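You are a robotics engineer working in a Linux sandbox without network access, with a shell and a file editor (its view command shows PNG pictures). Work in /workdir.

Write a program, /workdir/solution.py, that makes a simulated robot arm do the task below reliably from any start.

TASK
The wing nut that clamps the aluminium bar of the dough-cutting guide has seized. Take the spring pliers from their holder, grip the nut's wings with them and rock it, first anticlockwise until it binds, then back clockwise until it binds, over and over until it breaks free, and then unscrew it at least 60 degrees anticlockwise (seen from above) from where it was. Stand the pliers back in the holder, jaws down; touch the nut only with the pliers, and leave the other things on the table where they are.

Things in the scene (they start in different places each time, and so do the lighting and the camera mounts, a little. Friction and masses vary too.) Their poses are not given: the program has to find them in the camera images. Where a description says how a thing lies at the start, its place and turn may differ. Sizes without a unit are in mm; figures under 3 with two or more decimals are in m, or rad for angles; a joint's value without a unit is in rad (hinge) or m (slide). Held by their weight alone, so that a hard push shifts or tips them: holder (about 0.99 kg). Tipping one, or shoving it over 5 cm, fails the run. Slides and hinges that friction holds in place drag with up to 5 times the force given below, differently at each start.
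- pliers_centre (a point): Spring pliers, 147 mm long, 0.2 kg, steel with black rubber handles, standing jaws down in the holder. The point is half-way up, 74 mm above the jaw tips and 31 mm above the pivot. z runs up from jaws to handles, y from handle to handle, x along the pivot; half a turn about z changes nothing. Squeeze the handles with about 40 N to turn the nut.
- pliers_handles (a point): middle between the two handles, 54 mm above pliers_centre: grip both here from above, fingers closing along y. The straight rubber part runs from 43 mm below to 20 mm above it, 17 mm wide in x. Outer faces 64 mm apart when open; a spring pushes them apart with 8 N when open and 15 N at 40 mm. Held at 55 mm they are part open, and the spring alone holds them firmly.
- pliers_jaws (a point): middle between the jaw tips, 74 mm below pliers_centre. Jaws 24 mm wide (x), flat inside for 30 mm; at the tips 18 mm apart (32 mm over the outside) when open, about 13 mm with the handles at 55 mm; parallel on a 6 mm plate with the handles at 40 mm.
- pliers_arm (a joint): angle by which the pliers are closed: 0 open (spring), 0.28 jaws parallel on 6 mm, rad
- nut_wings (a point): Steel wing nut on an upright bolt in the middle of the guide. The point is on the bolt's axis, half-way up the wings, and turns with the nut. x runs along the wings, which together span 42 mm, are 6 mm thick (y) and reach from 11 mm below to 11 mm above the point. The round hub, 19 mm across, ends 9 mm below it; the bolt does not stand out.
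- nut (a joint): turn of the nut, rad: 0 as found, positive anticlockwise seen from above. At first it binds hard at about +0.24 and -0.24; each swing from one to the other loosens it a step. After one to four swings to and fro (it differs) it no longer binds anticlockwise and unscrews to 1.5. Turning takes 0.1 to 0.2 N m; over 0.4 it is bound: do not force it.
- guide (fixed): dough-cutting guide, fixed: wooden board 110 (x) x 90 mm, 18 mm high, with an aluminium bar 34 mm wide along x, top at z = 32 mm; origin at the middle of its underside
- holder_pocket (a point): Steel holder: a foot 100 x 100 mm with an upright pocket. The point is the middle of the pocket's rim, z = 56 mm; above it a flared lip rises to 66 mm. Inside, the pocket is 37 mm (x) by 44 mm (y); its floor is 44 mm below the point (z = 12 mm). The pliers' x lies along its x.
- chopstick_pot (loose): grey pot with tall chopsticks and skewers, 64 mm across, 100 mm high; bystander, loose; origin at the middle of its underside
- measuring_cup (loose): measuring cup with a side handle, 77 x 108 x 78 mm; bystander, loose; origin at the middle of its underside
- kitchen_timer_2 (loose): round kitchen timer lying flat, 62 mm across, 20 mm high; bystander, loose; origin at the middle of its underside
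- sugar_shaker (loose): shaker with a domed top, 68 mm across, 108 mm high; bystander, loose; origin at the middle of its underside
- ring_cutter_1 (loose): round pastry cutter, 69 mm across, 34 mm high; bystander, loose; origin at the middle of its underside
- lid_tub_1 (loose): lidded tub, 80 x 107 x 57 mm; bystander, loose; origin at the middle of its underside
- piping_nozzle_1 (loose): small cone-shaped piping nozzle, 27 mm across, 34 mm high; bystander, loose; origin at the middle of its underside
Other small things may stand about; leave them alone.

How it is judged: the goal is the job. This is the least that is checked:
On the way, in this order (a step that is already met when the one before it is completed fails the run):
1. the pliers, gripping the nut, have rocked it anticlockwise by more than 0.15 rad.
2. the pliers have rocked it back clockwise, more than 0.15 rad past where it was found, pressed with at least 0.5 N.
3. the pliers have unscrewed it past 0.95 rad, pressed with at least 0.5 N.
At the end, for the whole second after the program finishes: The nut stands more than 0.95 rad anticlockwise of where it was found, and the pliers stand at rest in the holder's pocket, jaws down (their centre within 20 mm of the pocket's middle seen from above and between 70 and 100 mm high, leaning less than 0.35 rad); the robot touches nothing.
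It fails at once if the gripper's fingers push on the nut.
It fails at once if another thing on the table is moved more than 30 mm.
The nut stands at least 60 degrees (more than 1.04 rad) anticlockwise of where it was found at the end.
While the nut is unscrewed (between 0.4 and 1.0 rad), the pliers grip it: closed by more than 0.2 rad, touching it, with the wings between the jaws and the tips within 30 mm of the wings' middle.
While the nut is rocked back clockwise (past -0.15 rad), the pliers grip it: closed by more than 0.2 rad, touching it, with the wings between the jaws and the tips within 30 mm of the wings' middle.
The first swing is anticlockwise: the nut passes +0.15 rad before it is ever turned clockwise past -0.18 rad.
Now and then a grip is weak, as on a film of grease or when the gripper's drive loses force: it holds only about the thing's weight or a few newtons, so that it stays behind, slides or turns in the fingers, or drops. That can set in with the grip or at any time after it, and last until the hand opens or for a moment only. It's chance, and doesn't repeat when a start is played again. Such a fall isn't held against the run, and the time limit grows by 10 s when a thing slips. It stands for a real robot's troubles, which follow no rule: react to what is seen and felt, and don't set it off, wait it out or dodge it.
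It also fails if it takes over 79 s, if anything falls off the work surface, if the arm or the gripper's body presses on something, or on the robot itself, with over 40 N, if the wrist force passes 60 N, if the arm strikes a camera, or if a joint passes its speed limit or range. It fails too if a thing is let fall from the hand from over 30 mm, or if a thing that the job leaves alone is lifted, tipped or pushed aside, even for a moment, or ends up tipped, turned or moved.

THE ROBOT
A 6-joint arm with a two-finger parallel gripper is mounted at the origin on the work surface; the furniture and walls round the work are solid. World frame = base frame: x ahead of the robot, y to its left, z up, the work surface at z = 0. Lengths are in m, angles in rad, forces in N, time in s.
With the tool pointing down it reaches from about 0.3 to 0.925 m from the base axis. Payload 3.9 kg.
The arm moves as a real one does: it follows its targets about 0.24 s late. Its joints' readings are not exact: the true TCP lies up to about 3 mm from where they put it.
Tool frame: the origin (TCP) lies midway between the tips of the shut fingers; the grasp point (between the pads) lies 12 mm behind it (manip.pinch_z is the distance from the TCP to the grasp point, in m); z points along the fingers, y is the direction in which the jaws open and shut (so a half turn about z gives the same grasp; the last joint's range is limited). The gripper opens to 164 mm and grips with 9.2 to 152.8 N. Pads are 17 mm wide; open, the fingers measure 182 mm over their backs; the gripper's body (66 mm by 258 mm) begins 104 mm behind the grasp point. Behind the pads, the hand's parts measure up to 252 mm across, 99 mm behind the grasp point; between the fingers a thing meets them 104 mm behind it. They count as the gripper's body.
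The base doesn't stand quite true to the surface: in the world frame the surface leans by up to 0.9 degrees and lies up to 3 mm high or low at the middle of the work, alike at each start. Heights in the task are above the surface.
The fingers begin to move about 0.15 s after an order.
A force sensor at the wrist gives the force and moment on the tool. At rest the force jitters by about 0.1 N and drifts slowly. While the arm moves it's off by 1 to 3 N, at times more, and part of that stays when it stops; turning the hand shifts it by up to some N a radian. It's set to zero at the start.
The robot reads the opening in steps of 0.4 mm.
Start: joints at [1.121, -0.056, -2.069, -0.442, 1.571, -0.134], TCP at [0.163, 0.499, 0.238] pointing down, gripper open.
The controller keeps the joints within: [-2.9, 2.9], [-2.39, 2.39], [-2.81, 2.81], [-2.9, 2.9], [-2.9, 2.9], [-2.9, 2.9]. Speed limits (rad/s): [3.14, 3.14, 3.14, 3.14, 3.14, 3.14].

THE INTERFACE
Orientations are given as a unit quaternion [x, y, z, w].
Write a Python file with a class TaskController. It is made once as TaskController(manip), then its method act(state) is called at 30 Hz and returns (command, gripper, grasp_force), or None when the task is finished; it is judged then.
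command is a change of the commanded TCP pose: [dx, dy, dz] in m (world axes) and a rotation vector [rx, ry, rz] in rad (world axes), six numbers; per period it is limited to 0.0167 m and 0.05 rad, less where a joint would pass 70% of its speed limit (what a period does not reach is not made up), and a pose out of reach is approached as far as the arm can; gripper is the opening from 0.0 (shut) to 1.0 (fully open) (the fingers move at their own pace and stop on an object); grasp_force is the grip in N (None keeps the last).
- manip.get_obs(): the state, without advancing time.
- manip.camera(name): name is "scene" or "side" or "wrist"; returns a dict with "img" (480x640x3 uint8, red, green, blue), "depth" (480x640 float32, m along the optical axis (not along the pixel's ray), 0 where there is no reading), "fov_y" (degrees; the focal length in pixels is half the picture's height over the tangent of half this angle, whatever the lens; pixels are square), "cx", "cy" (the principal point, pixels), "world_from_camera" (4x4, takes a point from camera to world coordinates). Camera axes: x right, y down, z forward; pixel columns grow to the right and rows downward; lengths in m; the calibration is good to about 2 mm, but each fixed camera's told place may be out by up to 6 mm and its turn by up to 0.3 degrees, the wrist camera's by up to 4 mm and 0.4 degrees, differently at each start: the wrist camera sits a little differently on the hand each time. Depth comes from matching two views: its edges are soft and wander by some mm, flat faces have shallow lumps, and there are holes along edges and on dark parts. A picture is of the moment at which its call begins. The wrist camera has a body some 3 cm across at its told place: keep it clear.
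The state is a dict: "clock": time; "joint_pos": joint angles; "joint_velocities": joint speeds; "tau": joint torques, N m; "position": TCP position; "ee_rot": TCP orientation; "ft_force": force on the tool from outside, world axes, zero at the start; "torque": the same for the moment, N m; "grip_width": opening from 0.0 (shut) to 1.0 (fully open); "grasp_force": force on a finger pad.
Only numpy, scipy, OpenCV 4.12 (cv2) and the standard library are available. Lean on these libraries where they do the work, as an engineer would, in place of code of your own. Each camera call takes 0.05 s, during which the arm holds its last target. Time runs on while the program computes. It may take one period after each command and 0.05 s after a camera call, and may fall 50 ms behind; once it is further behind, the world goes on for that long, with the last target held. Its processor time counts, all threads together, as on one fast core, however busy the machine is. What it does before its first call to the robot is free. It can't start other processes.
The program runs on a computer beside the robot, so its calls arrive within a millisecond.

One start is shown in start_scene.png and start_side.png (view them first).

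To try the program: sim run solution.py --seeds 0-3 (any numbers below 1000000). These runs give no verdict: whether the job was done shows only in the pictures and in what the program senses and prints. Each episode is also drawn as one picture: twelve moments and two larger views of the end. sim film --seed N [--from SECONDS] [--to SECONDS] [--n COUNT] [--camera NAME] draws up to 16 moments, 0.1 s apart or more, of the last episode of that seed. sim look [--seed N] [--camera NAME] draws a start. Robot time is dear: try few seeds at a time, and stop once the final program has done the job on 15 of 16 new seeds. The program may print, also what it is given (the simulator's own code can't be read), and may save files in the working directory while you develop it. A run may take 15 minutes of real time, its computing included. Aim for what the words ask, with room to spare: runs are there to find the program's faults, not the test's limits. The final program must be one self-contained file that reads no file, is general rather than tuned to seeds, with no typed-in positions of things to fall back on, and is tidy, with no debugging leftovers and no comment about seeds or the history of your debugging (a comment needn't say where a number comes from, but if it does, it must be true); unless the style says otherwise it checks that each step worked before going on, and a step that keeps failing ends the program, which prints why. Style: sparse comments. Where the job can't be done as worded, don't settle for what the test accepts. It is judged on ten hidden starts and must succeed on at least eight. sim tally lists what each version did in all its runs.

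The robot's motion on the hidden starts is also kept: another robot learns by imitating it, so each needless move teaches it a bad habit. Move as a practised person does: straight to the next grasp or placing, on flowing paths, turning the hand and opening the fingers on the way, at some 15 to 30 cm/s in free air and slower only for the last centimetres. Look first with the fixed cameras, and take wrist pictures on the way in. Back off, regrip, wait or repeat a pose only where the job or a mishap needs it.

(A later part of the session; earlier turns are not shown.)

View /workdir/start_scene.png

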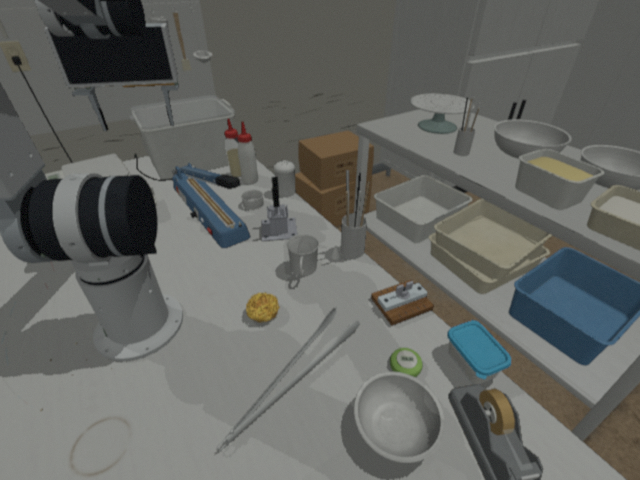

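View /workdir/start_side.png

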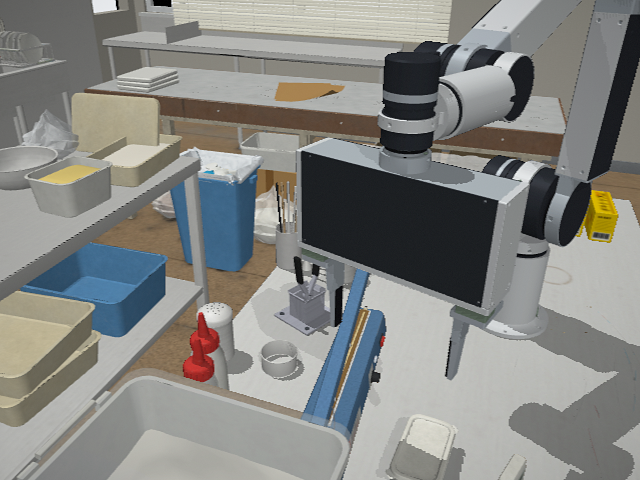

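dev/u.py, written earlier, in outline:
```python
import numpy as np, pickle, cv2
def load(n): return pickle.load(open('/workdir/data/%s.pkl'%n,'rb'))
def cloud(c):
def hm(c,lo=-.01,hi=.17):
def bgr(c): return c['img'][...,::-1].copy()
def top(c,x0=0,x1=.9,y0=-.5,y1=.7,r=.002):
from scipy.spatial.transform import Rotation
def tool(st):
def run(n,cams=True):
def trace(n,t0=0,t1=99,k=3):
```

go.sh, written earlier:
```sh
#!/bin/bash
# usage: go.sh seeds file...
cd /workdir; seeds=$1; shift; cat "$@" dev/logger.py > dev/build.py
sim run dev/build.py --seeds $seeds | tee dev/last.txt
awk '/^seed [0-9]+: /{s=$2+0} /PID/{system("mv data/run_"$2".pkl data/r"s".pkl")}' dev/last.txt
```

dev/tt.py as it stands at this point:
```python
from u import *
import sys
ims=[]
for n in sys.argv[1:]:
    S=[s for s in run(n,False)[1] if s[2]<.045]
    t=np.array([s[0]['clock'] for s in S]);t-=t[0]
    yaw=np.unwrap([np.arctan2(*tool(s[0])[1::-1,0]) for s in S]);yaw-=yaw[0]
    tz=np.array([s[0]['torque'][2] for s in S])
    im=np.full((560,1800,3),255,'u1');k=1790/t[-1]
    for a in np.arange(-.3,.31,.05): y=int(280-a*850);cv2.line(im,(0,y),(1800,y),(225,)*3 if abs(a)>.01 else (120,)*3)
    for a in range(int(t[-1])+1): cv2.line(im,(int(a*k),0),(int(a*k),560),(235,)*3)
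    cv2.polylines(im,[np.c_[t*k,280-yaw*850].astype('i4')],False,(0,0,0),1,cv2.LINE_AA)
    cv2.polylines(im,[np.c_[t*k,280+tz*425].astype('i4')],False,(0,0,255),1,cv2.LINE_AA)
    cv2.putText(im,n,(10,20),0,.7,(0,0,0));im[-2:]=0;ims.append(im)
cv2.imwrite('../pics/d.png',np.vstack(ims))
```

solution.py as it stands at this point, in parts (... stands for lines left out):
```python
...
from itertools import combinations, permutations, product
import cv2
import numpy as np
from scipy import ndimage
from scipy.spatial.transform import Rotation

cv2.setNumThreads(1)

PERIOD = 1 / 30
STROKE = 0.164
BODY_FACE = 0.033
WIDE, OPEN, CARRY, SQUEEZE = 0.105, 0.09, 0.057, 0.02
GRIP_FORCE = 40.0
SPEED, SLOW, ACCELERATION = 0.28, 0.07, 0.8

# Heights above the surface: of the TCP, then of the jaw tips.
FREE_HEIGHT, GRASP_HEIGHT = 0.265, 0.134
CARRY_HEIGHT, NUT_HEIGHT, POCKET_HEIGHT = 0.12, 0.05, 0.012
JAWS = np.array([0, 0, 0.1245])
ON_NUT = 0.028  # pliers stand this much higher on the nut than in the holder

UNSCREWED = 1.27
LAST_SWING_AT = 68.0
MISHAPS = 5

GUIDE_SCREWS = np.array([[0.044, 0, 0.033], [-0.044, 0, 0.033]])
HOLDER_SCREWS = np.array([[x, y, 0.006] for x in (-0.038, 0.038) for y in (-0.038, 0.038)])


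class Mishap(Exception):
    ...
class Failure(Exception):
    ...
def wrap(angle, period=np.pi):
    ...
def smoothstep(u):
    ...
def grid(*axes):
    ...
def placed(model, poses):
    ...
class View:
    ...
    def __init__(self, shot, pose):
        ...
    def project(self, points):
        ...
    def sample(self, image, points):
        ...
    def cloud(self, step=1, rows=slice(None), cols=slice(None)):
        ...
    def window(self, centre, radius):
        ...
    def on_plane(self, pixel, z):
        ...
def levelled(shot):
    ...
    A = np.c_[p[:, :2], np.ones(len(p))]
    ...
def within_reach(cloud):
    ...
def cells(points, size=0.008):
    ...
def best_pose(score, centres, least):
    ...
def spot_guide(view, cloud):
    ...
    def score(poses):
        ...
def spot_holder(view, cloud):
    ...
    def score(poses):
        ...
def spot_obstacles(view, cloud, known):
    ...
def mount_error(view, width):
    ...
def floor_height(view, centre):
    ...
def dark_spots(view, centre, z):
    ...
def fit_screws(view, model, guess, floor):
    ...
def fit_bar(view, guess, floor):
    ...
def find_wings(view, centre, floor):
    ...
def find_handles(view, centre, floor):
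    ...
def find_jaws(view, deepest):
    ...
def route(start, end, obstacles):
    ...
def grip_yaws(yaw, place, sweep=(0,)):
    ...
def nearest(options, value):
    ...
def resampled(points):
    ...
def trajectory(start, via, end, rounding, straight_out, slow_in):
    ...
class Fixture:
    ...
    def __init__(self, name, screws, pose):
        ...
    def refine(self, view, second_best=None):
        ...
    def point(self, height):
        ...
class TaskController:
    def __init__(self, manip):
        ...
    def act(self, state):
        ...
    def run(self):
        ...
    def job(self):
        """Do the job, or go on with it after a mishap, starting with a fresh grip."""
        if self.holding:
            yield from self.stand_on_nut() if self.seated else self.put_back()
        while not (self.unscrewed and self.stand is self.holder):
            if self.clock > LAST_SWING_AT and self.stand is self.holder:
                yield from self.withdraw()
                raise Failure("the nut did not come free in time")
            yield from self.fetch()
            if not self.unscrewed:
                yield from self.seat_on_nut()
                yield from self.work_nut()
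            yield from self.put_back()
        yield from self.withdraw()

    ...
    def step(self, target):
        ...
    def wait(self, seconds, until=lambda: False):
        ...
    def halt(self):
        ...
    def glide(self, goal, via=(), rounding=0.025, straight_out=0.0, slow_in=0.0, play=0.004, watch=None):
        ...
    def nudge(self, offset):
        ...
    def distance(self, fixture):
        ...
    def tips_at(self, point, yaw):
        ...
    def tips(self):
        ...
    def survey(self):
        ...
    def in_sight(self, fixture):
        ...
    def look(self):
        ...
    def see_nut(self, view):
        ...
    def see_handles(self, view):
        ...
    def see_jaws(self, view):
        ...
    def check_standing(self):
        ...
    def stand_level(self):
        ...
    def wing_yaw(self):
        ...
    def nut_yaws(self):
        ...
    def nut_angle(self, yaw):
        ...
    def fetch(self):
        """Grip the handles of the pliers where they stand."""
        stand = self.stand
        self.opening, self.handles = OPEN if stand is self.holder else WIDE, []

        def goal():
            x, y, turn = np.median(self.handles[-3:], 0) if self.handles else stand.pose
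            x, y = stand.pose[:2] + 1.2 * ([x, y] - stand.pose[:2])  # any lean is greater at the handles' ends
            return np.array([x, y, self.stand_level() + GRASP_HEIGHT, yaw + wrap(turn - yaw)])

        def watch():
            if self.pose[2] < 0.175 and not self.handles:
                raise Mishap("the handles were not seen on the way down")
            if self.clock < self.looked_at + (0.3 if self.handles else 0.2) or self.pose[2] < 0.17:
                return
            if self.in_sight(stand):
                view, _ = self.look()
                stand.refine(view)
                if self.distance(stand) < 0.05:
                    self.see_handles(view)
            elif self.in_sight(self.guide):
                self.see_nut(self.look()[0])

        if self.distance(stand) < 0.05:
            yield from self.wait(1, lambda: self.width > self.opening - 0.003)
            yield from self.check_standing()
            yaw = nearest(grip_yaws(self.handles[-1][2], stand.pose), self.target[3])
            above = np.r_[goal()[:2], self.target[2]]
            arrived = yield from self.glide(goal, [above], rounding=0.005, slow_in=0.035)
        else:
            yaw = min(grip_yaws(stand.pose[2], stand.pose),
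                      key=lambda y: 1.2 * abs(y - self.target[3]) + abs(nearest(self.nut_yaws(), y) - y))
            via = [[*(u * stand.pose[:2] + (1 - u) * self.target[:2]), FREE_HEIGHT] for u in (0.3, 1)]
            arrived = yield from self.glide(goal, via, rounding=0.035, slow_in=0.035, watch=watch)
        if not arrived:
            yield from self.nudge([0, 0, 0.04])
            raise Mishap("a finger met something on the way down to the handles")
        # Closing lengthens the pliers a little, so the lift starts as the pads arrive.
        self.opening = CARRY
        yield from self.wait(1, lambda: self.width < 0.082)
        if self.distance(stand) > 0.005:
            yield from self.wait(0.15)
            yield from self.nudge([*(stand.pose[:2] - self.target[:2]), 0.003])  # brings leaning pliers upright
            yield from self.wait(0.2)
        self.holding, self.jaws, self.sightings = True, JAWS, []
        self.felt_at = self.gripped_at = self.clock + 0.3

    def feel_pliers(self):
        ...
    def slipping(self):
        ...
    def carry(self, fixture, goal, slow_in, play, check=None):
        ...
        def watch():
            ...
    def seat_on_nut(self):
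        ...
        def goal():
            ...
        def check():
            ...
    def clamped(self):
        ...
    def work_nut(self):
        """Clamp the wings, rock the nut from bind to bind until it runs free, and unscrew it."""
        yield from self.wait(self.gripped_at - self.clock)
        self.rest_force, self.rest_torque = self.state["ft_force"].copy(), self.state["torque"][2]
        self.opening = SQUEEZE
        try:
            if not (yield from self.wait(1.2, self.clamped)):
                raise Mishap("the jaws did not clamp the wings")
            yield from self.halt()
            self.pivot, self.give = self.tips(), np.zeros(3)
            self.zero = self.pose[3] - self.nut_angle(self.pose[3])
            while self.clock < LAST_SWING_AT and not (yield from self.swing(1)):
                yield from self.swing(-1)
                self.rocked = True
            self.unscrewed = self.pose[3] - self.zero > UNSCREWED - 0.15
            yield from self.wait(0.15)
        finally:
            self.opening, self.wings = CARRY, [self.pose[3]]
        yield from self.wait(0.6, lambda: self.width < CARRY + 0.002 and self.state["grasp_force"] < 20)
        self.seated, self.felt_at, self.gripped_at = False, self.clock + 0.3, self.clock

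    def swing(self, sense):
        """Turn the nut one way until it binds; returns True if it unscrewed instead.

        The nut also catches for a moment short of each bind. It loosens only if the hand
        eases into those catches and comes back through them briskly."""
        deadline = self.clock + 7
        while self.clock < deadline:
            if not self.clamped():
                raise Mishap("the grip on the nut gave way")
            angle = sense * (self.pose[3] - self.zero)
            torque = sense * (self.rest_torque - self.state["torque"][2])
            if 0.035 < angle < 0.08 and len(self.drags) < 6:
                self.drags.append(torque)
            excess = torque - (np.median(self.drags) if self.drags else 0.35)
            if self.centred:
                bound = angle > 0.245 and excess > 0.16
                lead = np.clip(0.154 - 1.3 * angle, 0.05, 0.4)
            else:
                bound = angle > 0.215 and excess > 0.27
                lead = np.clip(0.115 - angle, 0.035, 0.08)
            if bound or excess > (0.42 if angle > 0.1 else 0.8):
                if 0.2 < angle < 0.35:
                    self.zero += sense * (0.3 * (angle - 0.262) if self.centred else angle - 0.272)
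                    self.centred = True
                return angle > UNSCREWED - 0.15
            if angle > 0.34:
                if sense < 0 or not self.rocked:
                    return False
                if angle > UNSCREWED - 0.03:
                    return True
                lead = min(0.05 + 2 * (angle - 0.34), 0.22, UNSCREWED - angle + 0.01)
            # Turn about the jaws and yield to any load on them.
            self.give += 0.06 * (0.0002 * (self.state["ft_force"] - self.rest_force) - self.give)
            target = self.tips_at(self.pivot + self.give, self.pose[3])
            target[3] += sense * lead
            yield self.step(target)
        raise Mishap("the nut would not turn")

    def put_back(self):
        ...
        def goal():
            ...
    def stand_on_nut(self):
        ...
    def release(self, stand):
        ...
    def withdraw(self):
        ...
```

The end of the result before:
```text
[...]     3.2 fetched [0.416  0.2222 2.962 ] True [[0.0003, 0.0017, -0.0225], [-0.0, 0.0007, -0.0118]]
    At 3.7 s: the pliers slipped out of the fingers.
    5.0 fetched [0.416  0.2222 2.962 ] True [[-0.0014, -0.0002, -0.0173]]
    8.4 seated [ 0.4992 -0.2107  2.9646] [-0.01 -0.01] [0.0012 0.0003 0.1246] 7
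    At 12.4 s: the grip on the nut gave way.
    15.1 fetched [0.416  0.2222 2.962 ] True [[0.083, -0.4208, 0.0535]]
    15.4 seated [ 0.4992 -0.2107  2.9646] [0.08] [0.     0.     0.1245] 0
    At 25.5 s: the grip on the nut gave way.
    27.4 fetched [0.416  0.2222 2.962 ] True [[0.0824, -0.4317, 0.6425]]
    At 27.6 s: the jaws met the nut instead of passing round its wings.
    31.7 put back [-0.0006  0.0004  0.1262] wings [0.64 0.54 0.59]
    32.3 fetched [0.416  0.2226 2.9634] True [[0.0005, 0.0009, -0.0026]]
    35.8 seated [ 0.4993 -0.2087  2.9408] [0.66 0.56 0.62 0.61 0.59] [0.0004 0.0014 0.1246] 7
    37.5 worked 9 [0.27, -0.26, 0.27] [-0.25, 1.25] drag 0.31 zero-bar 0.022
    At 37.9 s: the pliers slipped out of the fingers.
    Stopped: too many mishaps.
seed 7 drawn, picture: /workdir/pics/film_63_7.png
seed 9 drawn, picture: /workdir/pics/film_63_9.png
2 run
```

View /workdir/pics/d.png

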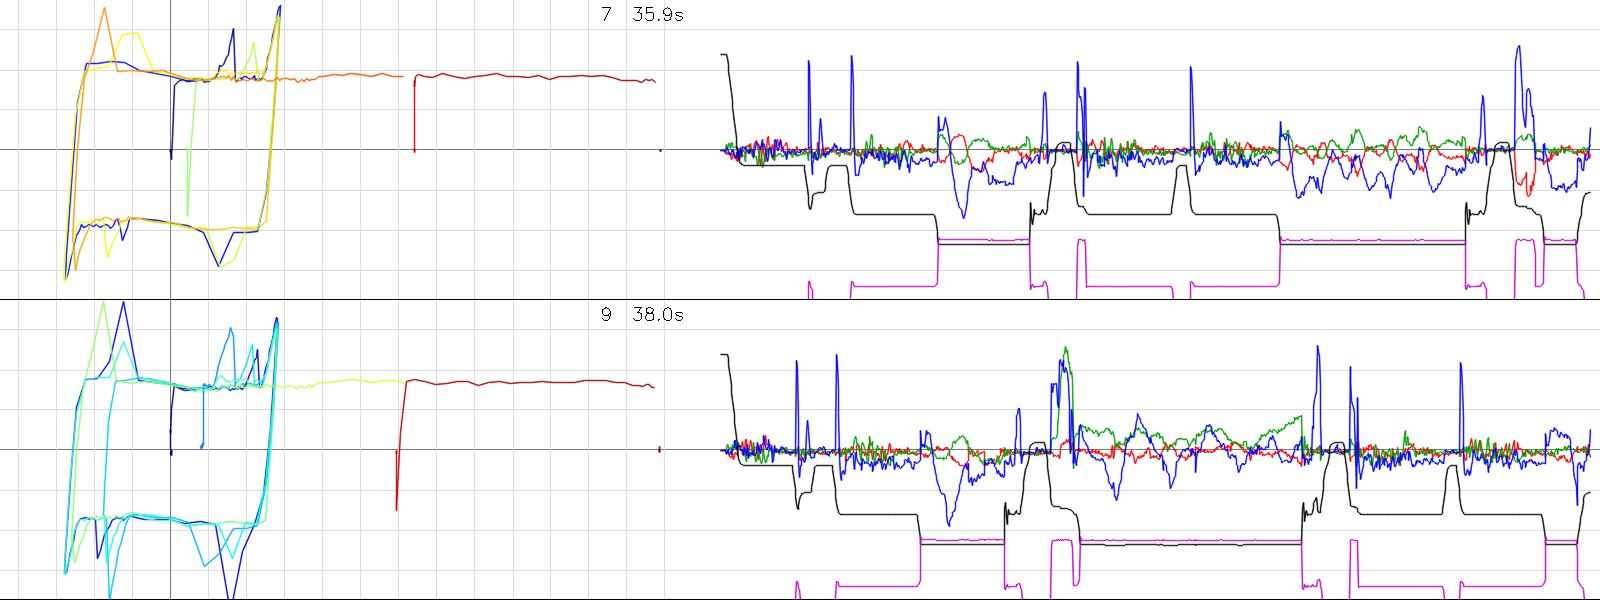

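```bash
cd /workdir; python3 - <<'E'
s=open('solution.py').read()
def rep(a,b):
    global s
    assert s.count(a)==1,a
    s=s.replace(a,b)
rep("WIDE, OPEN, CARRY, SQUEEZE = 0.105, 0.09, 0.057, 0.02","WIDE, OPEN, LIGHT, CARRY, SQUEEZE = 0.105, 0.09, 0.064, 0.057, 0.02")
rep("MISHAPS = 5","MISHAPS = 6")
rep('''        self.opening = CARRY
        yield from self.wait(1, lambda: self.width < 0.082)
''','''        self.opening = CARRY if stand is self.holder else LIGHT
        yield from self.wait(1, lambda: self.width < 0.082)
''')
rep('''        self.holding, self.jaws, self.sightings = True, JAWS, []
''','''        if stand is self.guide:
            yield from self.wait(0.15)
            yield from self.nudge([0, 0, stand.floor + NUT_HEIGHT + JAWS[2] - self.target[2]])  # off the hub
            self.opening, self.seated = CARRY, not self.unscrewed
        self.holding, self.jaws, self.sightings = True, JAWS, []
''')
rep('''            if not self.unscrewed:
                yield from self.seat_on_nut()
''','''            if not self.unscrewed:
                if not self.seated:
                    yield from self.seat_on_nut()
''')
open('solution.py','w').write(s)
E
dev/go.sh 7,9 solution.py dev/inj2.py | grep -v -e PID -e printed; cd dev; python3 -c "
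from u import *
plot([7,9])"
```

View /workdir/pics/d.png

```text
seed 7: ran (37.37 s)
  peaks (forces smoothed over 0.04 s; joint_speed as a share of its limit): {'wrist_N': 14.54, 'joint_speed': 0.54}
    3.6 fetched [0.4514 0.124  2.6365] True [[0.0, 0.0003, -0.0147], [0.0003, -0.0001, -0.0188]]
    At 4.0 s: the pliers slipped out of the fingers.
    5.3 fetched [0.4514 0.124  2.6365] True [[-0.0013, -0.0007, -0.0211]]
    8.7 seated [ 0.4939 -0.2701  0.6555] [-0.01 -0.01 -0.1 ] [-0.0006  0.0001  0.1242] 6
    At 12.8 s: the grip on the nut gave way.
    15.2 fetched [0.4514 0.124  2.6365] True [[0.0432, -0.3915, -1.8991]]
    At 23.3 s: the grip on the nut gave way.
    25.8 fetched [0.4514 0.124  2.6365] True [[0.0436, -0.3907, -1.3382]]
    27.8 worked 7 [0.27, -0.26, 0.26] [-0.25, 1.24] drag 0.35 zero-bar -0.000
    At 28.2 s: the pliers slipped out of the fingers.
    31.3 fetched [0.4514 0.124  2.6365] True [[0.0459, -0.3761, -0.6814]]
    35.2 put back [-0.0047 -0.0022  0.1273] wings [1.27]
    36.0 stands [-0.0008  0.0014 -0.0101]
    Done: the nut is unscrewed and the pliers stand in the holder.
seed 9: ran (40.67 s, 0.05 s of it while the program computed)
  peaks (forces smoothed over 0.04 s; joint_speed as a share of its limit): {'wrist_N': 17.69, 'joint_speed': 0.55}
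    3.2 fetched [0.416  0.2222 2.962 ] True [[0.0003, 0.0017, -0.0225], [-0.0, 0.0007, -0.0118]]
    At 3.7 s: the pliers slipped out of the fingers.
    5.0 fetched [0.416  0.2222 2.962 ] True [[-0.0014, -0.0002, -0.0173]]
    8.4 seated [ 0.4992 -0.2107  2.9646] [-0.01 -0.01] [0.0012 0.0003 0.1246] 7
    At 12.4 s: the grip on the nut gave way.
    15.6 fetched [0.416  0.2222 2.962 ] True [[0.083, -0.4208, 0.0535]]
    At 26.6 s: the grip on the nut gave way.
    29.2 fetched [0.416  0.2222 2.962 ] True [[0.0851, -0.4327, 0.6365]]
    31.1 worked 9 [0.27, -0.26, 0.26] [-0.25, 1.25] drag 0.31 zero-bar -0.003
    At 31.6 s: the pliers slipped out of the fingers.
    34.5 fetched [0.416  0.2222 2.962 ] True [[0.0903, -0.4357, 1.3053]]
    38.5 put back [ 0.0001 -0.002   0.1292] wings [1.27 1.18 1.24 1.3 ]
    39.3 stands [ 0.0006 -0.     -0.0207]
    Done: the nut is unscrewed and the pliers stand in the holder.
seed 7 drawn, picture: /workdir/pics/film_65_7.png
seed 9 drawn, picture: /workdir/pics/film_65_9.png
2 run
```

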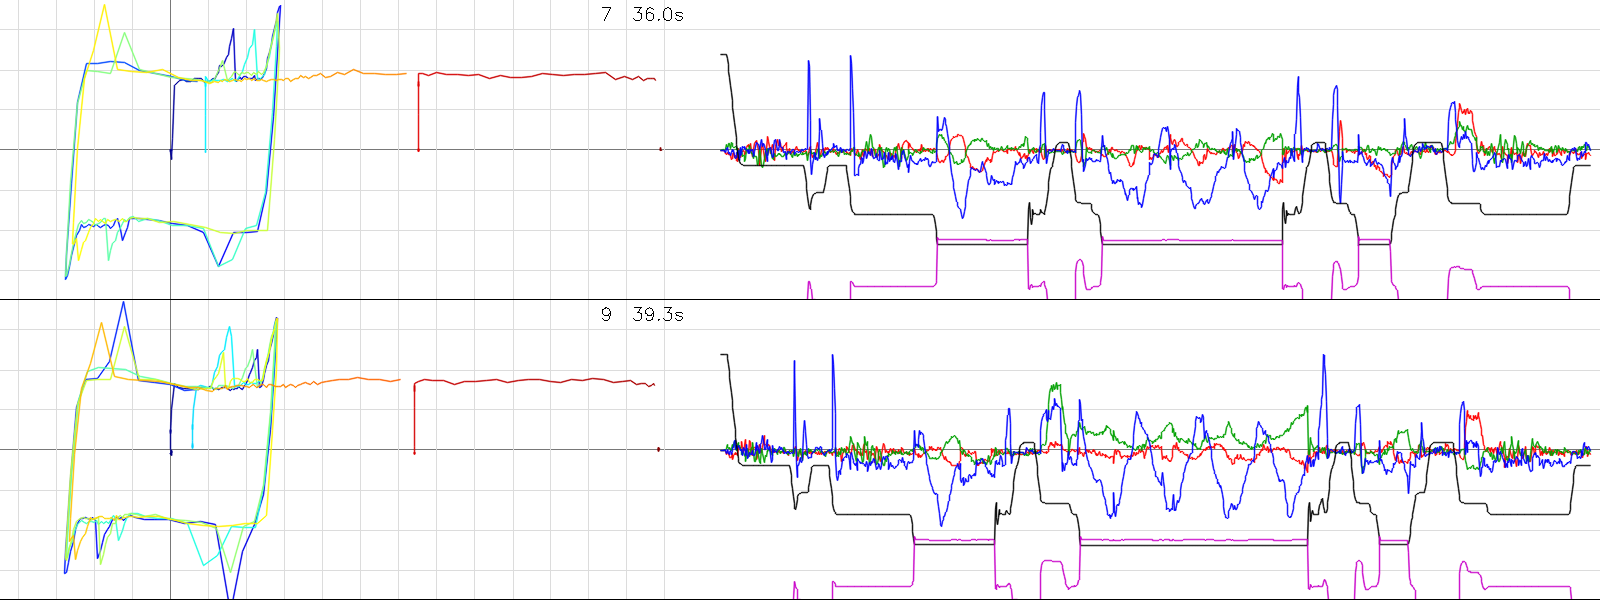

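```bash
cd /workdir; python3 - <<'E'
s=open('solution.py').read()
def rep(a,b):
    global s
    assert s.count(a)==1,a
    s=s.replace(a,b)
rep('''            self.give += 0.06 * (0.0002 * (self.state["ft_force"] - self.rest_force) - self.give)
            target = self.tips_at(self.pivot + self.give, self.pose[3])
''','''            give = 0.00006 * (self.state["ft_force"] - self.rest_force)
            self.pivot += 0.012 * give
            target = self.tips_at(self.pivot + give, self.pose[3])
''')
rep("self.pivot, self.give = self.tips(), np.zeros(3)\n","self.pivot = self.tips()\n")
open('solution.py','w').write(s)
E
dev/go.sh 15-17 solution.py | grep -v -e PID -e printed; cd dev; python3 -c "
from u import *
plot([15,16,17]); a=cv2.imread('../pics/d.png'); rows=[a]
for n in (15,16):
  S=run(n,False)[1]; t=np.array([s[0]['clock'] for s in S]); p=np.array([s[0]['position'] for s in S]); v=np.linalg.norm(np.gradient(p,t,axis=0),axis=1); yaw=np.array([s[1][3] for s in S]); im=np.full((300,1600,3),255,'u1')
  x=np.where(t<9,t*90,1590-(t[-1]-t)*90); m1=t<9; m2=t>t[-1]-8
  for k in (.1,.2,.3): cv2.line(im,(0,int(290-k*900)),(1600,int(290-k*900)),(220,)*3)
  for m in (m1,m2):
    for y,c in ((v,(0,0,0)),(p[:,2],(255,0,0)),((yaw+1)/18,(0,0,255))): cv2.polylines(im,[np.c_[x,290-y*900][m].astype('i4')],False,c,1,cv2.LINE_AA)
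  rows.append(im)
cv2.imwrite('../pics/d.png',np.vstack(rows))"; cp $(grep -o '/workdir/pics/film.*_15.png' last.txt) ../pics/e.png
```

View /workdir/pics/d.png

View /workdir/pics/e.png

```text
seed 15: ran (22.45 s, 0.05 s of it while the program computed)
  peaks (forces smoothed over 0.04 s; joint_speed as a share of its limit): {'wrist_N': 14.93, 'joint_speed': 0.41}
    4.3 fetched [ 0.4427 -0.114   0.5505] True [[0.0011, -0.0004, -0.0173], [0.0009, 0.0006, -0.0186]]
    7.1 seated [0.4796 0.1724 0.4111] [] [-0.0011  0.      0.1229] 5
    16.7 worked 5 [0.27, -0.26, 0.26] [-0.26, 1.25] drag 0.27 zero-bar -0.013
    20.3 put back [-0.0015  0.      0.1229] wings [1.27 1.29]
    21.1 stands [0.0004 0.0012 0.0001]
    Done: the nut is unscrewed and the pliers stand in the holder.
seed 16: ran (40.93 s, 0.05 s of it while the program computed)
  peaks (forces smoothed over 0.04 s; joint_speed as a share of its limit): {'wrist_N': 14.66, 'joint_speed': 0.5}
    3.5 fetched [0.4388 0.1417 2.7875] True [[0.0005, -0.0002, -0.0178], [0.0003, -0.0004, -0.0272]]
    6.8 seated [ 0.4789 -0.2398  0.5078] [0.03 0.05 0.01] [0.0004 0.0005 0.1236] 6
    35.0 worked 19 [0.27, -0.26, 0.26] [-0.26, 1.24] drag 0.16 zero-bar -0.007
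    38.8 put back [0.0004 0.0004 0.1237] wings [1.27]
    39.6 stands [-0.0008  0.0003  0.0196]
    Done: the nut is unscrewed and the pliers stand in the holder.
seed 17: ran (34.54 s, 0.06 s of it while the program computed)
  peaks (forces smoothed over 0.04 s; joint_speed as a share of its limit): {'wrist_N': 14.53, 'joint_speed': 0.41}
    4.8 fetched [ 0.4963 -0.2388  0.4362] True [[-0.0002, 0.0016, 0.0112], [-0.0004, 0.0015, 0.0088]]
    8.2 seated [0.4423 0.1812 0.0867] [-0.03 -0.01  0.03 -0.    0.02 -0.01 -0.03  0.01] [-0.0003  0.0006  0.1237] 7
    28.5 worked 13 [0.27, -0.26, 0.26] [-0.26, 1.24] drag 0.10 zero-bar 0.001
    32.4 put back [-0.0003  0.0008  0.1236] wings [1.27 1.29]
    33.2 stands [0.     0.0007 0.0003]
    Done: the nut is unscrewed and the pliers stand in the holder.
seed 15 drawn, picture: /workdir/pics/film_68_15.png
seed 16 drawn, picture: /workdir/pics/film_68_16.png
seed 17 drawn, picture: /workdir/pics/film_68_17.png
3 run
```

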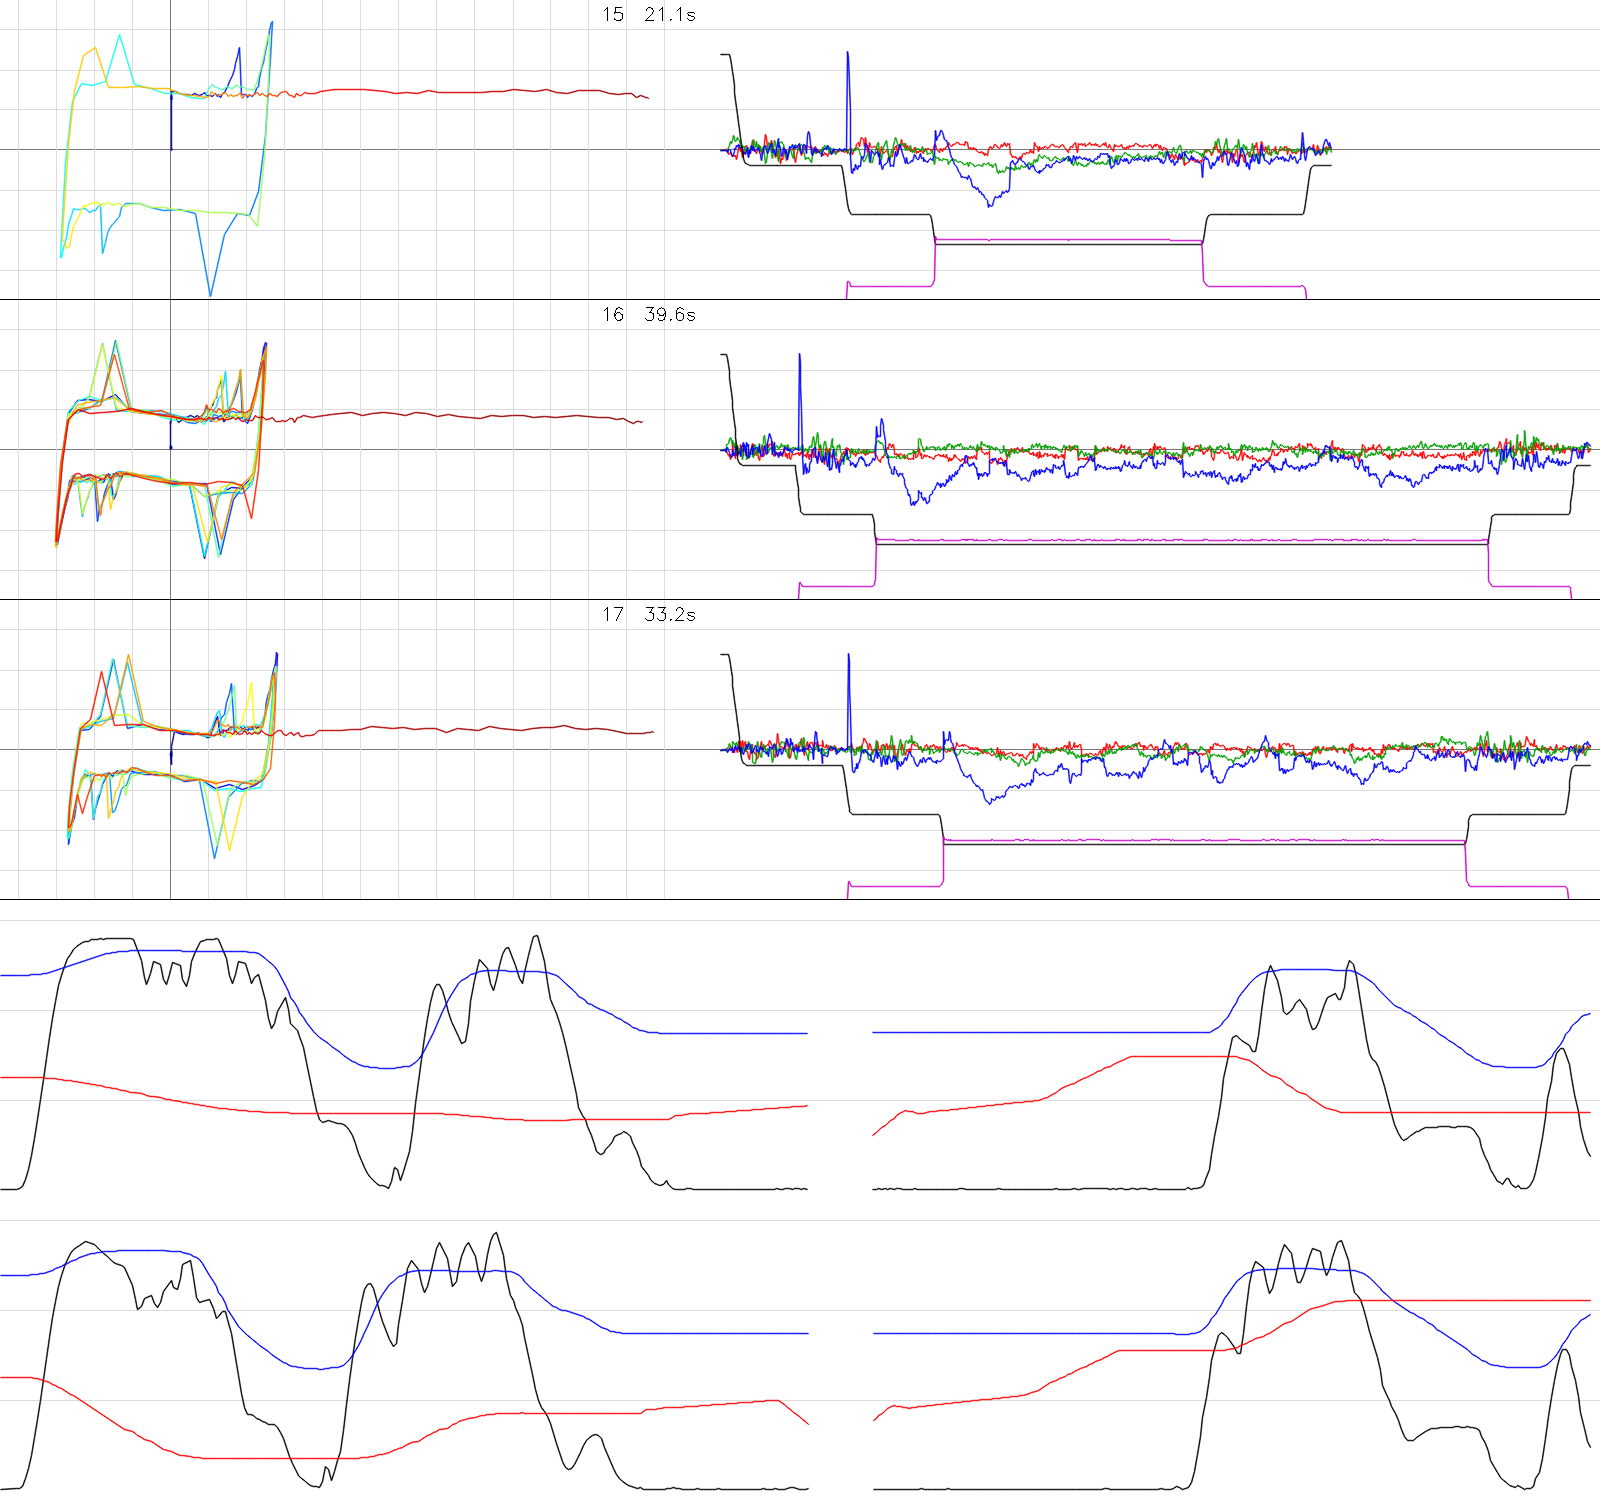

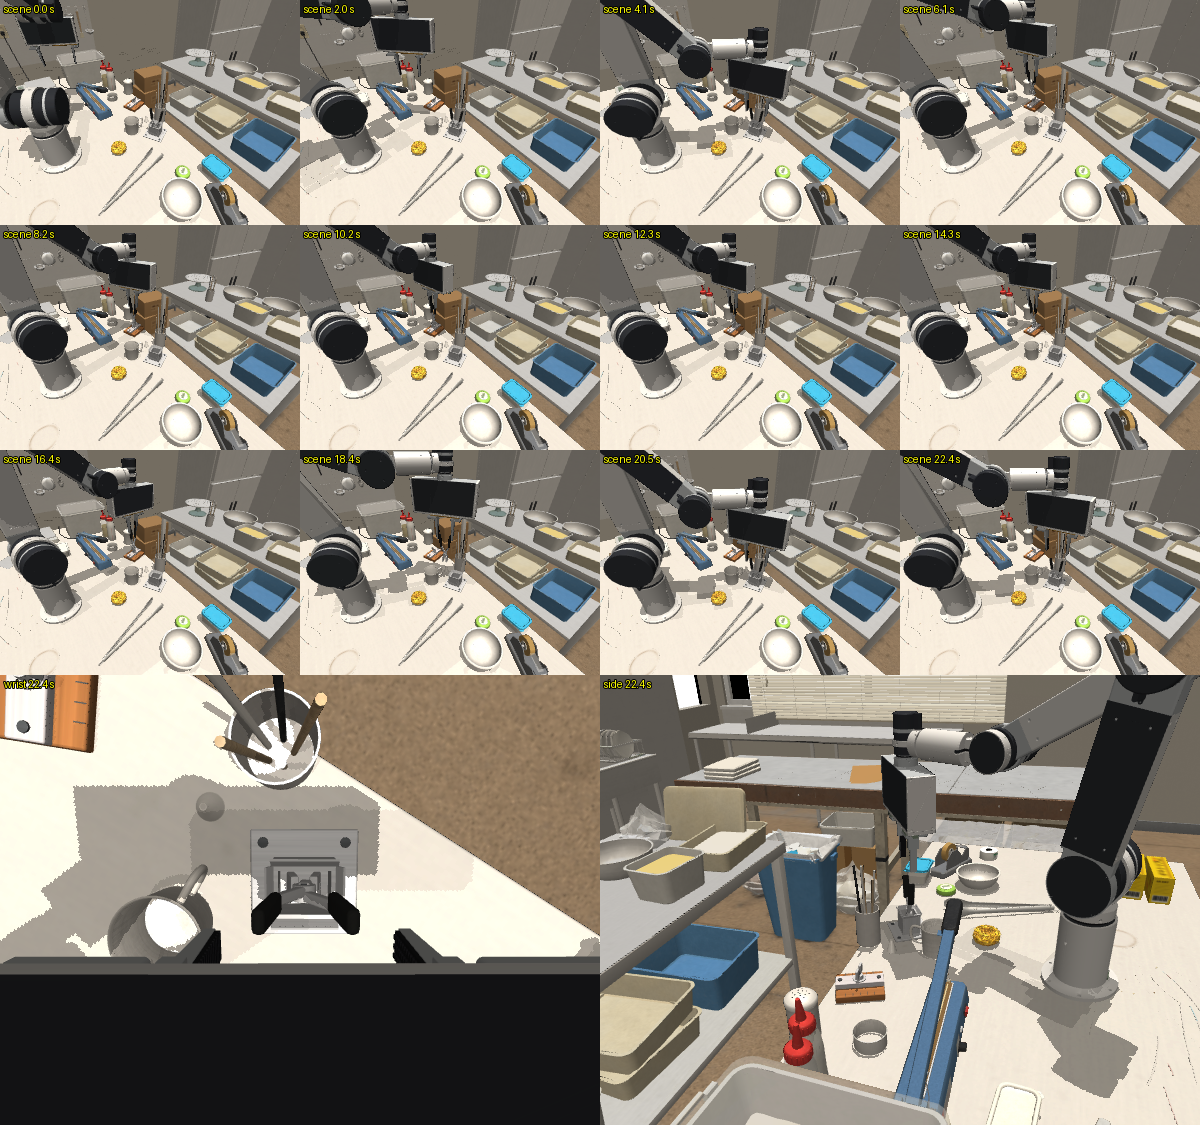

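```bash
cd /workdir/dev; python3 -c "
import sys; sys.path.insert(0,'..')
from u import *
import solution as s
g=np.array([.4796,.1724,.4111])
for nm,st,c in run(15)[0][2:]:
    T=c['world_from_camera'].copy();T[:3,3]-=tool(st)[:3,:3]@[0,-.0022,0]
    v=s.View(c,T); uv=v.project(np.array([[*g[:2],.04]],'f4'))[0][0]
    if not(75<uv[0]<570 and 68<uv[1]<267): continue
    z=s.floor_height(v,g); p=v.cloud(1,*v.window(np.r_[g[:2],z+.06],.035)).reshape(-1,3)-[*g[:2],z]; q=p[np.hypot(p[:,0],p[:,1])<.027]
    w=q[(q[:,2]>.056)&(q[:,2]<.07)]
    print(round(st['clock'],1),round(z,4),s.fit_screws(v,s.GUIDE_SCREWS,g,z),len(w),w[:,:2].mean(0),np.percentile(q[:,2],98),s.find_wings(v,g,z))
"; sed -n '/^class TaskController/,$p' ../solution.py
```

```text
1.5 0.0006 [0.4806 0.1674 0.3924] 282 [-0.0011 -0.0001] 0.0626052051782608 0.37605720367481227
1.7 0.0004 [0.4802 0.1677 0.3915] 273 [-0.0022 -0.0013] 0.06283014118671418 0.41020889582086234
1.9 0.0002 [0.4799 0.1677 0.3913] 263 [-0.002 -0.001] 0.06288255095481872 0.40207449782458105
5.7 -0.0 [0.4777 0.1746 0.394 ] 314 [-0.0028 -0.0019] 0.06309820830821991 None
6.0 0.0002 [0.4794 0.1748 0.3955] 210 [-0.0018 -0.0008] 0.06291823804378509 0.4145807274804271
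6.3 0.0002 None 156 [0.0059 0.0018] 0.1653782445192337 None
17.2 -0.0002 [0.4795 0.1686 0.395 ] 185 [-0.0016  0.0045] 0.20097644507884976 None
17.6 -0.0003 [0.479  0.166  0.3962] 210 [-0.0003 -0.004 ] 0.06319987952709197 None
17.9 -0.0002 [0.4791 0.1665 0.3855] 238 [-0.0019 -0.0031] 0.06267865121364594 None
class TaskController:
    def __init__(self, manip):
        self.manip = manip
        self.script = self.run()
        self.opening = STROKE
        self.looked_at = -1.0
        self.holding = self.seated = self.rocked = self.centred = self.unscrewed = False
        self.zero = None
        self.drags = []

    def act(self, state):
        self.state = state
        self.clock, self.width = state["clock"], state["grip_width"] * STROKE
        self.tool = np.eye(4)
        self.tool[:3, :3] = Rotation.from_quat(state["ee_rot"]).as_matrix()
        self.tool[:3, 3] = state["position"]
        joints = state["joint_pos"][0] - state["joint_pos"][5]
        yaw = joints + wrap(np.arctan2(self.tool[1, 0], self.tool[0, 0]) - joints, 2 * np.pi)
        self.pose = np.r_[state["position"], yaw]
        return next(self.script, None)

    def run(self):
        self.target = self.pose.copy()
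        try:
            self.survey()
            for _ in range(MISHAPS):
                try:
                    yield from self.job()
                    print("Done: the nut is unscrewed and the pliers stand in the holder.")
                    return
                except Mishap as why:
                    print(f"At {self.clock:.1f} s: {why}.")
                    yield from self.halt()
            raise Failure("too many mishaps")
        except Failure as why:
            print(f"Stopped: {why}.")

    def job(self):
        """Do the job, or go on with it after a mishap, starting with a fresh grip."""
        if self.holding:
            yield from self.stand_on_nut() if self.seated else self.put_back()
        while not (self.unscrewed and self.stand is self.holder):
            if self.clock > LAST_SWING_AT and self.stand is self.holder:
                yield from self.withdraw()
                raise Failure("the nut did not come free in time")
            yield from self.fetch()
            if not self.unscrewed:
                if not self.seated:
                    yield from self.seat_on_nut()
                yield from self.work_nut()
            yield from self.put_back()
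        yield from self.withdraw()

    # Motion

    def step(self, target):
        move = target - self.target
        # Stay inside the controller's limits per period, or the commanded pose would be lost track of.
        length, turn = np.linalg.norm(move[:3]), abs(move[3])
        move /= max(1, length / 0.015, turn / 0.048, (turn + length / np.hypot(*self.pose[:2])) / 0.062)
        self.target = self.target + move
        return np.r_[move[:3], 0, 0, move[3]], self.opening / STROKE, GRIP_FORCE

    def wait(self, seconds, until=lambda: False):
        end = self.clock + seconds
        while not until() and self.clock < end:
            yield self.step(self.target)
        return until()

    def halt(self):
        here = self.pose.copy()
        while abs(here - self.target).max() > 1e-6:
            yield self.step(here)

    def glide(self, goal, via=(), rounding=0.025, straight_out=0.0, slow_in=0.0, play=0.004, watch=None):
        """Follow a smooth path to goal(), which may move on the way. The slow last part is entered
        only when the hand is lined up to within `play`, and ends early on contact: returns False then."""
        planned = goal()
        times, table = trajectory(self.target, via, planned, rounding, straight_out, slow_in)
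        gated = slow_in and table[0, 4] > slow_in + 0.03
        t, rate, shift, to_go = 0.0, 1.0, np.zeros(4), table[0, 4]
        last, deadline, loads = self.clock - PERIOD, self.clock + times[-1] + 3, []
        while t < times[-1] or abs(self.pose[2] - self.target[2]) > 0.005:
            if self.clock > deadline:
                raise Mishap("the hand did not get where it should")
            if watch:
                watch()
            end, load = goal(), self.state["ft_force"][2]
            lined_up = (np.linalg.norm(end[:2] - self.pose[:2]) < play and abs(end[3] - self.pose[3]) < 0.04
                        and (self.holding or self.width > self.opening - 0.004))
            rate += 0.5 * (float(lined_up or not gated or not 0.01 < to_go < slow_in - 0.008) - rate)
            if rate > 0.1:
                moved_at = self.clock
            elif self.clock > moved_at + 0.5:
                self.target, moved_at = self.pose.copy(), self.clock
            if to_go >= slow_in or not loads:
                loads.append(load)
            elif load > np.median(loads[-15:]) + 8:
                yield from self.halt()
                return False
            t += rate * min(self.clock - last, 0.06)
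            last = self.clock
            *pose, to_go, share = (np.interp(t, times, column) for column in table.T)
            shift += 0.25 * ((end - planned) * share - shift)
            yield self.step(pose + shift)
        return True

    def nudge(self, offset):
        end = self.target + [*offset, 0]
        yield from self.glide(lambda: end)

    def distance(self, fixture):
        return np.linalg.norm(self.pose[:2] - fixture.pose[:2])

    def tips_at(self, point, yaw):
        """The hand's pose that brings the jaw tips to a point."""
        return np.r_[point - Rotation.from_rotvec([0, 0, yaw]).apply(self.jaws * [1, -1, -1]), yaw]

    def tips(self):
        return self.pose[:3] - self.tips_at(np.zeros(3), self.pose[3])[:3]

    # Seeing

    def survey(self):
        view = levelled(self.manip.camera("scene"))
        cloud = view.cloud()
        self.guide = Fixture("guide", GUIDE_SCREWS, spot_guide(view, cloud))
        self.holder = Fixture("holder", HOLDER_SCREWS, spot_holder(view, cloud))
        self.obstacles = spot_obstacles(view, cloud, (self.guide.pose, self.holder.pose))
        self.stand, self.wings, self.handles = self.holder, [], []
        shot = self.manip.camera("wrist")
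        self.camera = np.linalg.inv(self.tool) @ shot["world_from_camera"]
        self.mount = mount_error(View(shot, self.camera), self.width)

    def in_sight(self, fixture):
        x, y, z, _ = np.linalg.solve(self.tool @ self.camera, np.r_[fixture.point(0.04), 1])
        return abs(x / z) < 0.5 and -0.35 < y / z < 0.05

    def look(self):
        """Take a wrist picture; returns it in the world's frame and in the tool's."""
        shot = self.manip.camera("wrist")
        self.looked_at = self.clock
        pose = shot["world_from_camera"].copy()
        pose[:3, 3] -= self.tool[:3, :3] @ self.mount
        return View(shot, pose), View(shot, np.linalg.inv(self.tool) @ pose)

    def see_nut(self, view):
        self.guide.refine(view, fit_bar)
        wings = find_wings(view, self.guide.pose, self.guide.floor) if self.guide.exact else None
        if wings is not None:
            self.wings.append(wings)

    def see_handles(self, view):
        handles = find_handles(view, self.stand.pose, self.stand_level())
        if handles is not None:
            self.handles.append(handles)
        return handles is not None

    def see_jaws(self, view):
        jaws = find_jaws(view, min(0.16, self.pose[2] - 0.085))
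        if jaws is not None:
            moved = np.linalg.norm(jaws - self.jaws) > 0.007
            self.sightings = [jaws] if moved else self.sightings[-6:] + [jaws]
            self.jaws = np.median(self.sightings, 0)

    def check_standing(self):
        """Look for the handles. If they lean they may be behind the gripper's body, so back off once."""
        for attempt in range(5):
            if self.see_handles(self.look()[0]):
                return
            if attempt == 1:
                yield from self.nudge(self.tool[:3, :3] @ [-0.04, 0, -0.02])
            yield from self.wait(0.15)
        raise Failure(f"the pliers are not standing at the {self.stand.name}; they seem to have fallen")

    def stand_level(self):
        return self.stand.floor + (ON_NUT if self.stand is self.guide else 0)

    def wing_yaw(self):
        """Median of the sightings. Until the nut has been turned, the bar's direction counts as one."""
        seen = np.array(self.wings + ([self.guide.pose[2]] if self.zero is None else []))
        return seen[0] + np.median(wrap(seen - seen[0]))

    def nut_yaws(self):
        yaw = self.wing_yaw()
        return grip_yaws(yaw, self.guide.pose, np.array([-0.35, UNSCREWED]) - self.nut_angle(yaw))

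    def nut_angle(self, yaw):
        return 0.0 if self.zero is None else 0.6 + wrap(yaw - self.zero - 0.6)

    # Steps

    def fetch(self):
        """Grip the handles of the pliers where they stand."""
        stand = self.stand
        self.opening, self.handles = OPEN if stand is self.holder else WIDE, []

        def goal():
            x, y, turn = np.median(self.handles[-3:], 0) if self.handles else stand.pose
            x, y = stand.pose[:2] + 1.2 * ([x, y] - stand.pose[:2])  # any lean is greater at the handles' ends
            return np.array([x, y, self.stand_level() + GRASP_HEIGHT, yaw + wrap(turn - yaw)])

        def watch():
            if self.pose[2] < 0.175 and not self.handles:
                raise Mishap("the handles were not seen on the way down")
            if self.clock < self.looked_at + (0.3 if self.handles else 0.2) or self.pose[2] < 0.17:
                return
            if self.in_sight(stand):
                view, _ = self.look()
                stand.refine(view)
                if self.distance(stand) < 0.05:
                    self.see_handles(view)
            elif self.in_sight(self.guide):
                self.see_nut(self.look()[0])

        if self.distance(stand) < 0.05:
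            yield from self.wait(1, lambda: self.width > self.opening - 0.003)
            yield from self.check_standing()
            yaw = nearest(grip_yaws(self.handles[-1][2], stand.pose), self.target[3])
            above = np.r_[goal()[:2], self.target[2]]
            arrived = yield from self.glide(goal, [above], rounding=0.005, slow_in=0.035)
        else:
            yaw = min(grip_yaws(stand.pose[2], stand.pose),
                      key=lambda y: 1.2 * abs(y - self.target[3]) + abs(nearest(self.nut_yaws(), y) - y))
            via = [[*(u * stand.pose[:2] + (1 - u) * self.target[:2]), FREE_HEIGHT] for u in (0.3, 1)]
            arrived = yield from self.glide(goal, via, rounding=0.035, slow_in=0.035, watch=watch)
        if not arrived:
            yield from self.nudge([0, 0, 0.04])
            raise Mishap("a finger met something on the way down to the handles")
        # Closing lengthens the pliers a little, so the lift starts as the pads arrive.
        self.opening = CARRY if stand is self.holder else LIGHT
        yield from self.wait(1, lambda: self.width < 0.082)
        if self.distance(stand) > 0.005:
            yield from self.wait(0.15)
            yield from self.nudge([*(stand.pose[:2] - self.target[:2]), 0.003])  # brings leaning pliers upright
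            yield from self.wait(0.2)
        if stand is self.guide:
            yield from self.wait(0.15)
            yield from self.nudge([0, 0, stand.floor + NUT_HEIGHT + JAWS[2] - self.target[2]])  # off the hub
            self.opening, self.seated = CARRY, not self.unscrewed
        self.holding, self.jaws, self.sightings = True, JAWS, []
        self.felt_at = self.gripped_at = self.clock + 0.3

    def feel_pliers(self):
        if self.state["grasp_force"] > 1:
            self.felt_at = max(self.clock, self.felt_at)
        elif self.clock > self.felt_at + 0.1:
            self.holding, self.stand = False, min(self.holder, self.guide, key=self.distance)
            if self.distance(self.stand) > 0.045:
                raise Failure("the pliers fell on the way, and cannot be picked up lying down")
            raise Mishap("the pliers slipped out of the fingers")

    def slipping(self):
        sprung = self.clock > self.gripped_at + 0.2 and self.width > CARRY + 0.006
        return sprung or np.linalg.norm(self.jaws - JAWS) > 0.012

    def carry(self, fixture, goal, slow_in, play, check=None):
        """Carry the pliers over to the guide or the holder and lower them onto it."""
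        end = goal()
        if np.linalg.norm(end[:2] - self.target[:2]) < 0.015:
            via = []
        else:
            track, height = route(self.target[:2], end[:2], self.obstacles)
            via = np.c_[track, np.full(len(track), height + self.jaws[2])]

        def watch():
            self.feel_pliers()
            if self.clock > self.looked_at + 0.3 and self.pose[2] > 0.215:
                view, own = self.look()
                self.see_jaws(own)
                if self.in_sight(self.guide):
                    self.see_nut(view)
                elif self.in_sight(fixture):
                    fixture.refine(view)
            if self.slipping():
                self.opening = SQUEEZE
            if check:
                check()

        return (yield from self.glide(goal, via, straight_out=0.06, slow_in=slow_in, play=play, watch=watch))

    def seat_on_nut(self):
        guide = self.guide
        yaw = nearest(self.nut_yaws(), self.target[3])

        def goal():
            return self.tips_at(guide.point(NUT_HEIGHT), yaw + wrap(self.wing_yaw() - yaw))

        def check():
            if self.slipping():
                raise Mishap("the pliers shifted in the fingers")
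            if not guide.exact and np.linalg.norm(self.pose - goal()) < 0.035:
                raise Mishap("the nut was not seen from close by")

        if not (yield from self.carry(guide, goal, 0.035, 0.002, check)):
            raise Mishap("the jaws met the nut instead of passing round its wings")
        self.seated = True

    def clamped(self):
        return 0.035 < self.width < 0.043 and self.state["grasp_force"] > 0.6 * GRIP_FORCE

    def work_nut(self):
        """Clamp the wings, rock the nut from bind to bind until it runs free, and unscrew it."""
        yield from self.wait(self.gripped_at - self.clock)
        self.rest_force, self.rest_torque = self.state["ft_force"].copy(), self.state["torque"][2]
        self.opening = SQUEEZE
        try:
            if not (yield from self.wait(1.2, self.clamped)):
                raise Mishap("the jaws did not clamp the wings")
            yield from self.halt()
            self.pivot = self.tips()
            self.zero = self.pose[3] - self.nut_angle(self.pose[3])
            while self.clock < LAST_SWING_AT and not (yield from self.swing(1)):
                yield from self.swing(-1)
                self.rocked = True
            self.unscrewed = self.pose[3] - self.zero > UNSCREWED - 0.15
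            yield from self.wait(0.15)
        finally:
            self.opening, self.wings = CARRY, [self.pose[3]]
        yield from self.wait(0.6, lambda: self.width < CARRY + 0.002 and self.state["grasp_force"] < 20)
        self.seated, self.felt_at, self.gripped_at = False, self.clock + 0.3, self.clock

    def swing(self, sense):
        """Turn the nut one way until it binds; returns True if it unscrewed instead.

        The nut also catches for a moment short of each bind. It loosens only if the hand
        eases into those catches and comes back through them briskly."""
        deadline = self.clock + 7
        while self.clock < deadline:
            if not self.clamped():
                raise Mishap("the grip on the nut gave way")
            angle = sense * (self.pose[3] - self.zero)
            torque = sense * (self.rest_torque - self.state["torque"][2])
            if 0.035 < angle < 0.08 and len(self.drags) < 6:
                self.drags.append(torque)
            excess = torque - (np.median(self.drags) if self.drags else 0.35)
            if self.centred:
                bound = angle > 0.245 and excess > 0.16
                lead = np.clip(0.154 - 1.3 * angle, 0.05, 0.4)
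            else:
                bound = angle > 0.215 and excess > 0.27
                lead = np.clip(0.115 - angle, 0.035, 0.08)
            if bound or excess > (0.42 if angle > 0.1 else 0.8):
                if 0.2 < angle < 0.35:
                    self.zero += sense * (0.3 * (angle - 0.262) if self.centred else angle - 0.272)
                    self.centred = True
                return angle > UNSCREWED - 0.15
            if angle > 0.34:
                if sense < 0 or not self.rocked:
                    return False
                if angle > UNSCREWED - 0.03:
                    return True
                lead = min(0.05 + 2 * (angle - 0.34), 0.22, UNSCREWED - angle + 0.01)
            # Turn about the jaws and yield to any load on them.
            give = 0.00006 * (self.state["ft_force"] - self.rest_force)
            self.pivot += 0.012 * give
            target = self.tips_at(self.pivot + give, self.pose[3])
            target[3] += sense * lead
            yield self.step(target)
        raise Mishap("the nut would not turn")

    def put_back(self):
        holder = self.holder
        yaw = nearest(grip_yaws(holder.pose[2], holder.pose), self.target[3])

        def goal():
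            return self.tips_at(holder.point(POCKET_HEIGHT), yaw + wrap(holder.pose[2] - yaw))

        yield from self.carry(holder, goal, 0.07, 0.004)
        if self.pose[2] - goal()[2] > 0.015:
            yield from self.nudge([0, 0, 0.03])
            raise Mishap("the jaws did not go down into the pocket")
        yield from self.release(holder)
        if self.unscrewed and len(self.wings) > 2:
            self.unscrewed = self.nut_angle(self.wing_yaw()) > UNSCREWED - 0.18

    def stand_on_nut(self):
        yield from self.wait(0.5, lambda: self.width > CARRY - 0.003)
        yield from self.nudge([0, 0, POCKET_HEIGHT + ON_NUT - NUT_HEIGHT])
        yield from self.wait(0.4, lambda: self.state["ft_force"][2] > self.rest_force[2] + 4)
        yield from self.halt()
        yield from self.release(self.guide)

    def release(self, stand):
        self.opening, self.stand, self.holding, self.seated = OPEN, stand, False, False
        yield from self.wait(1, lambda: self.width > OPEN - 0.012)

    def withdraw(self):
        self.opening = OPEN
        yield from self.nudge([0, 0, max(self.holder.floor + 0.2 - self.target[2], 0.005)])
        yield from self.check_standing()
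```

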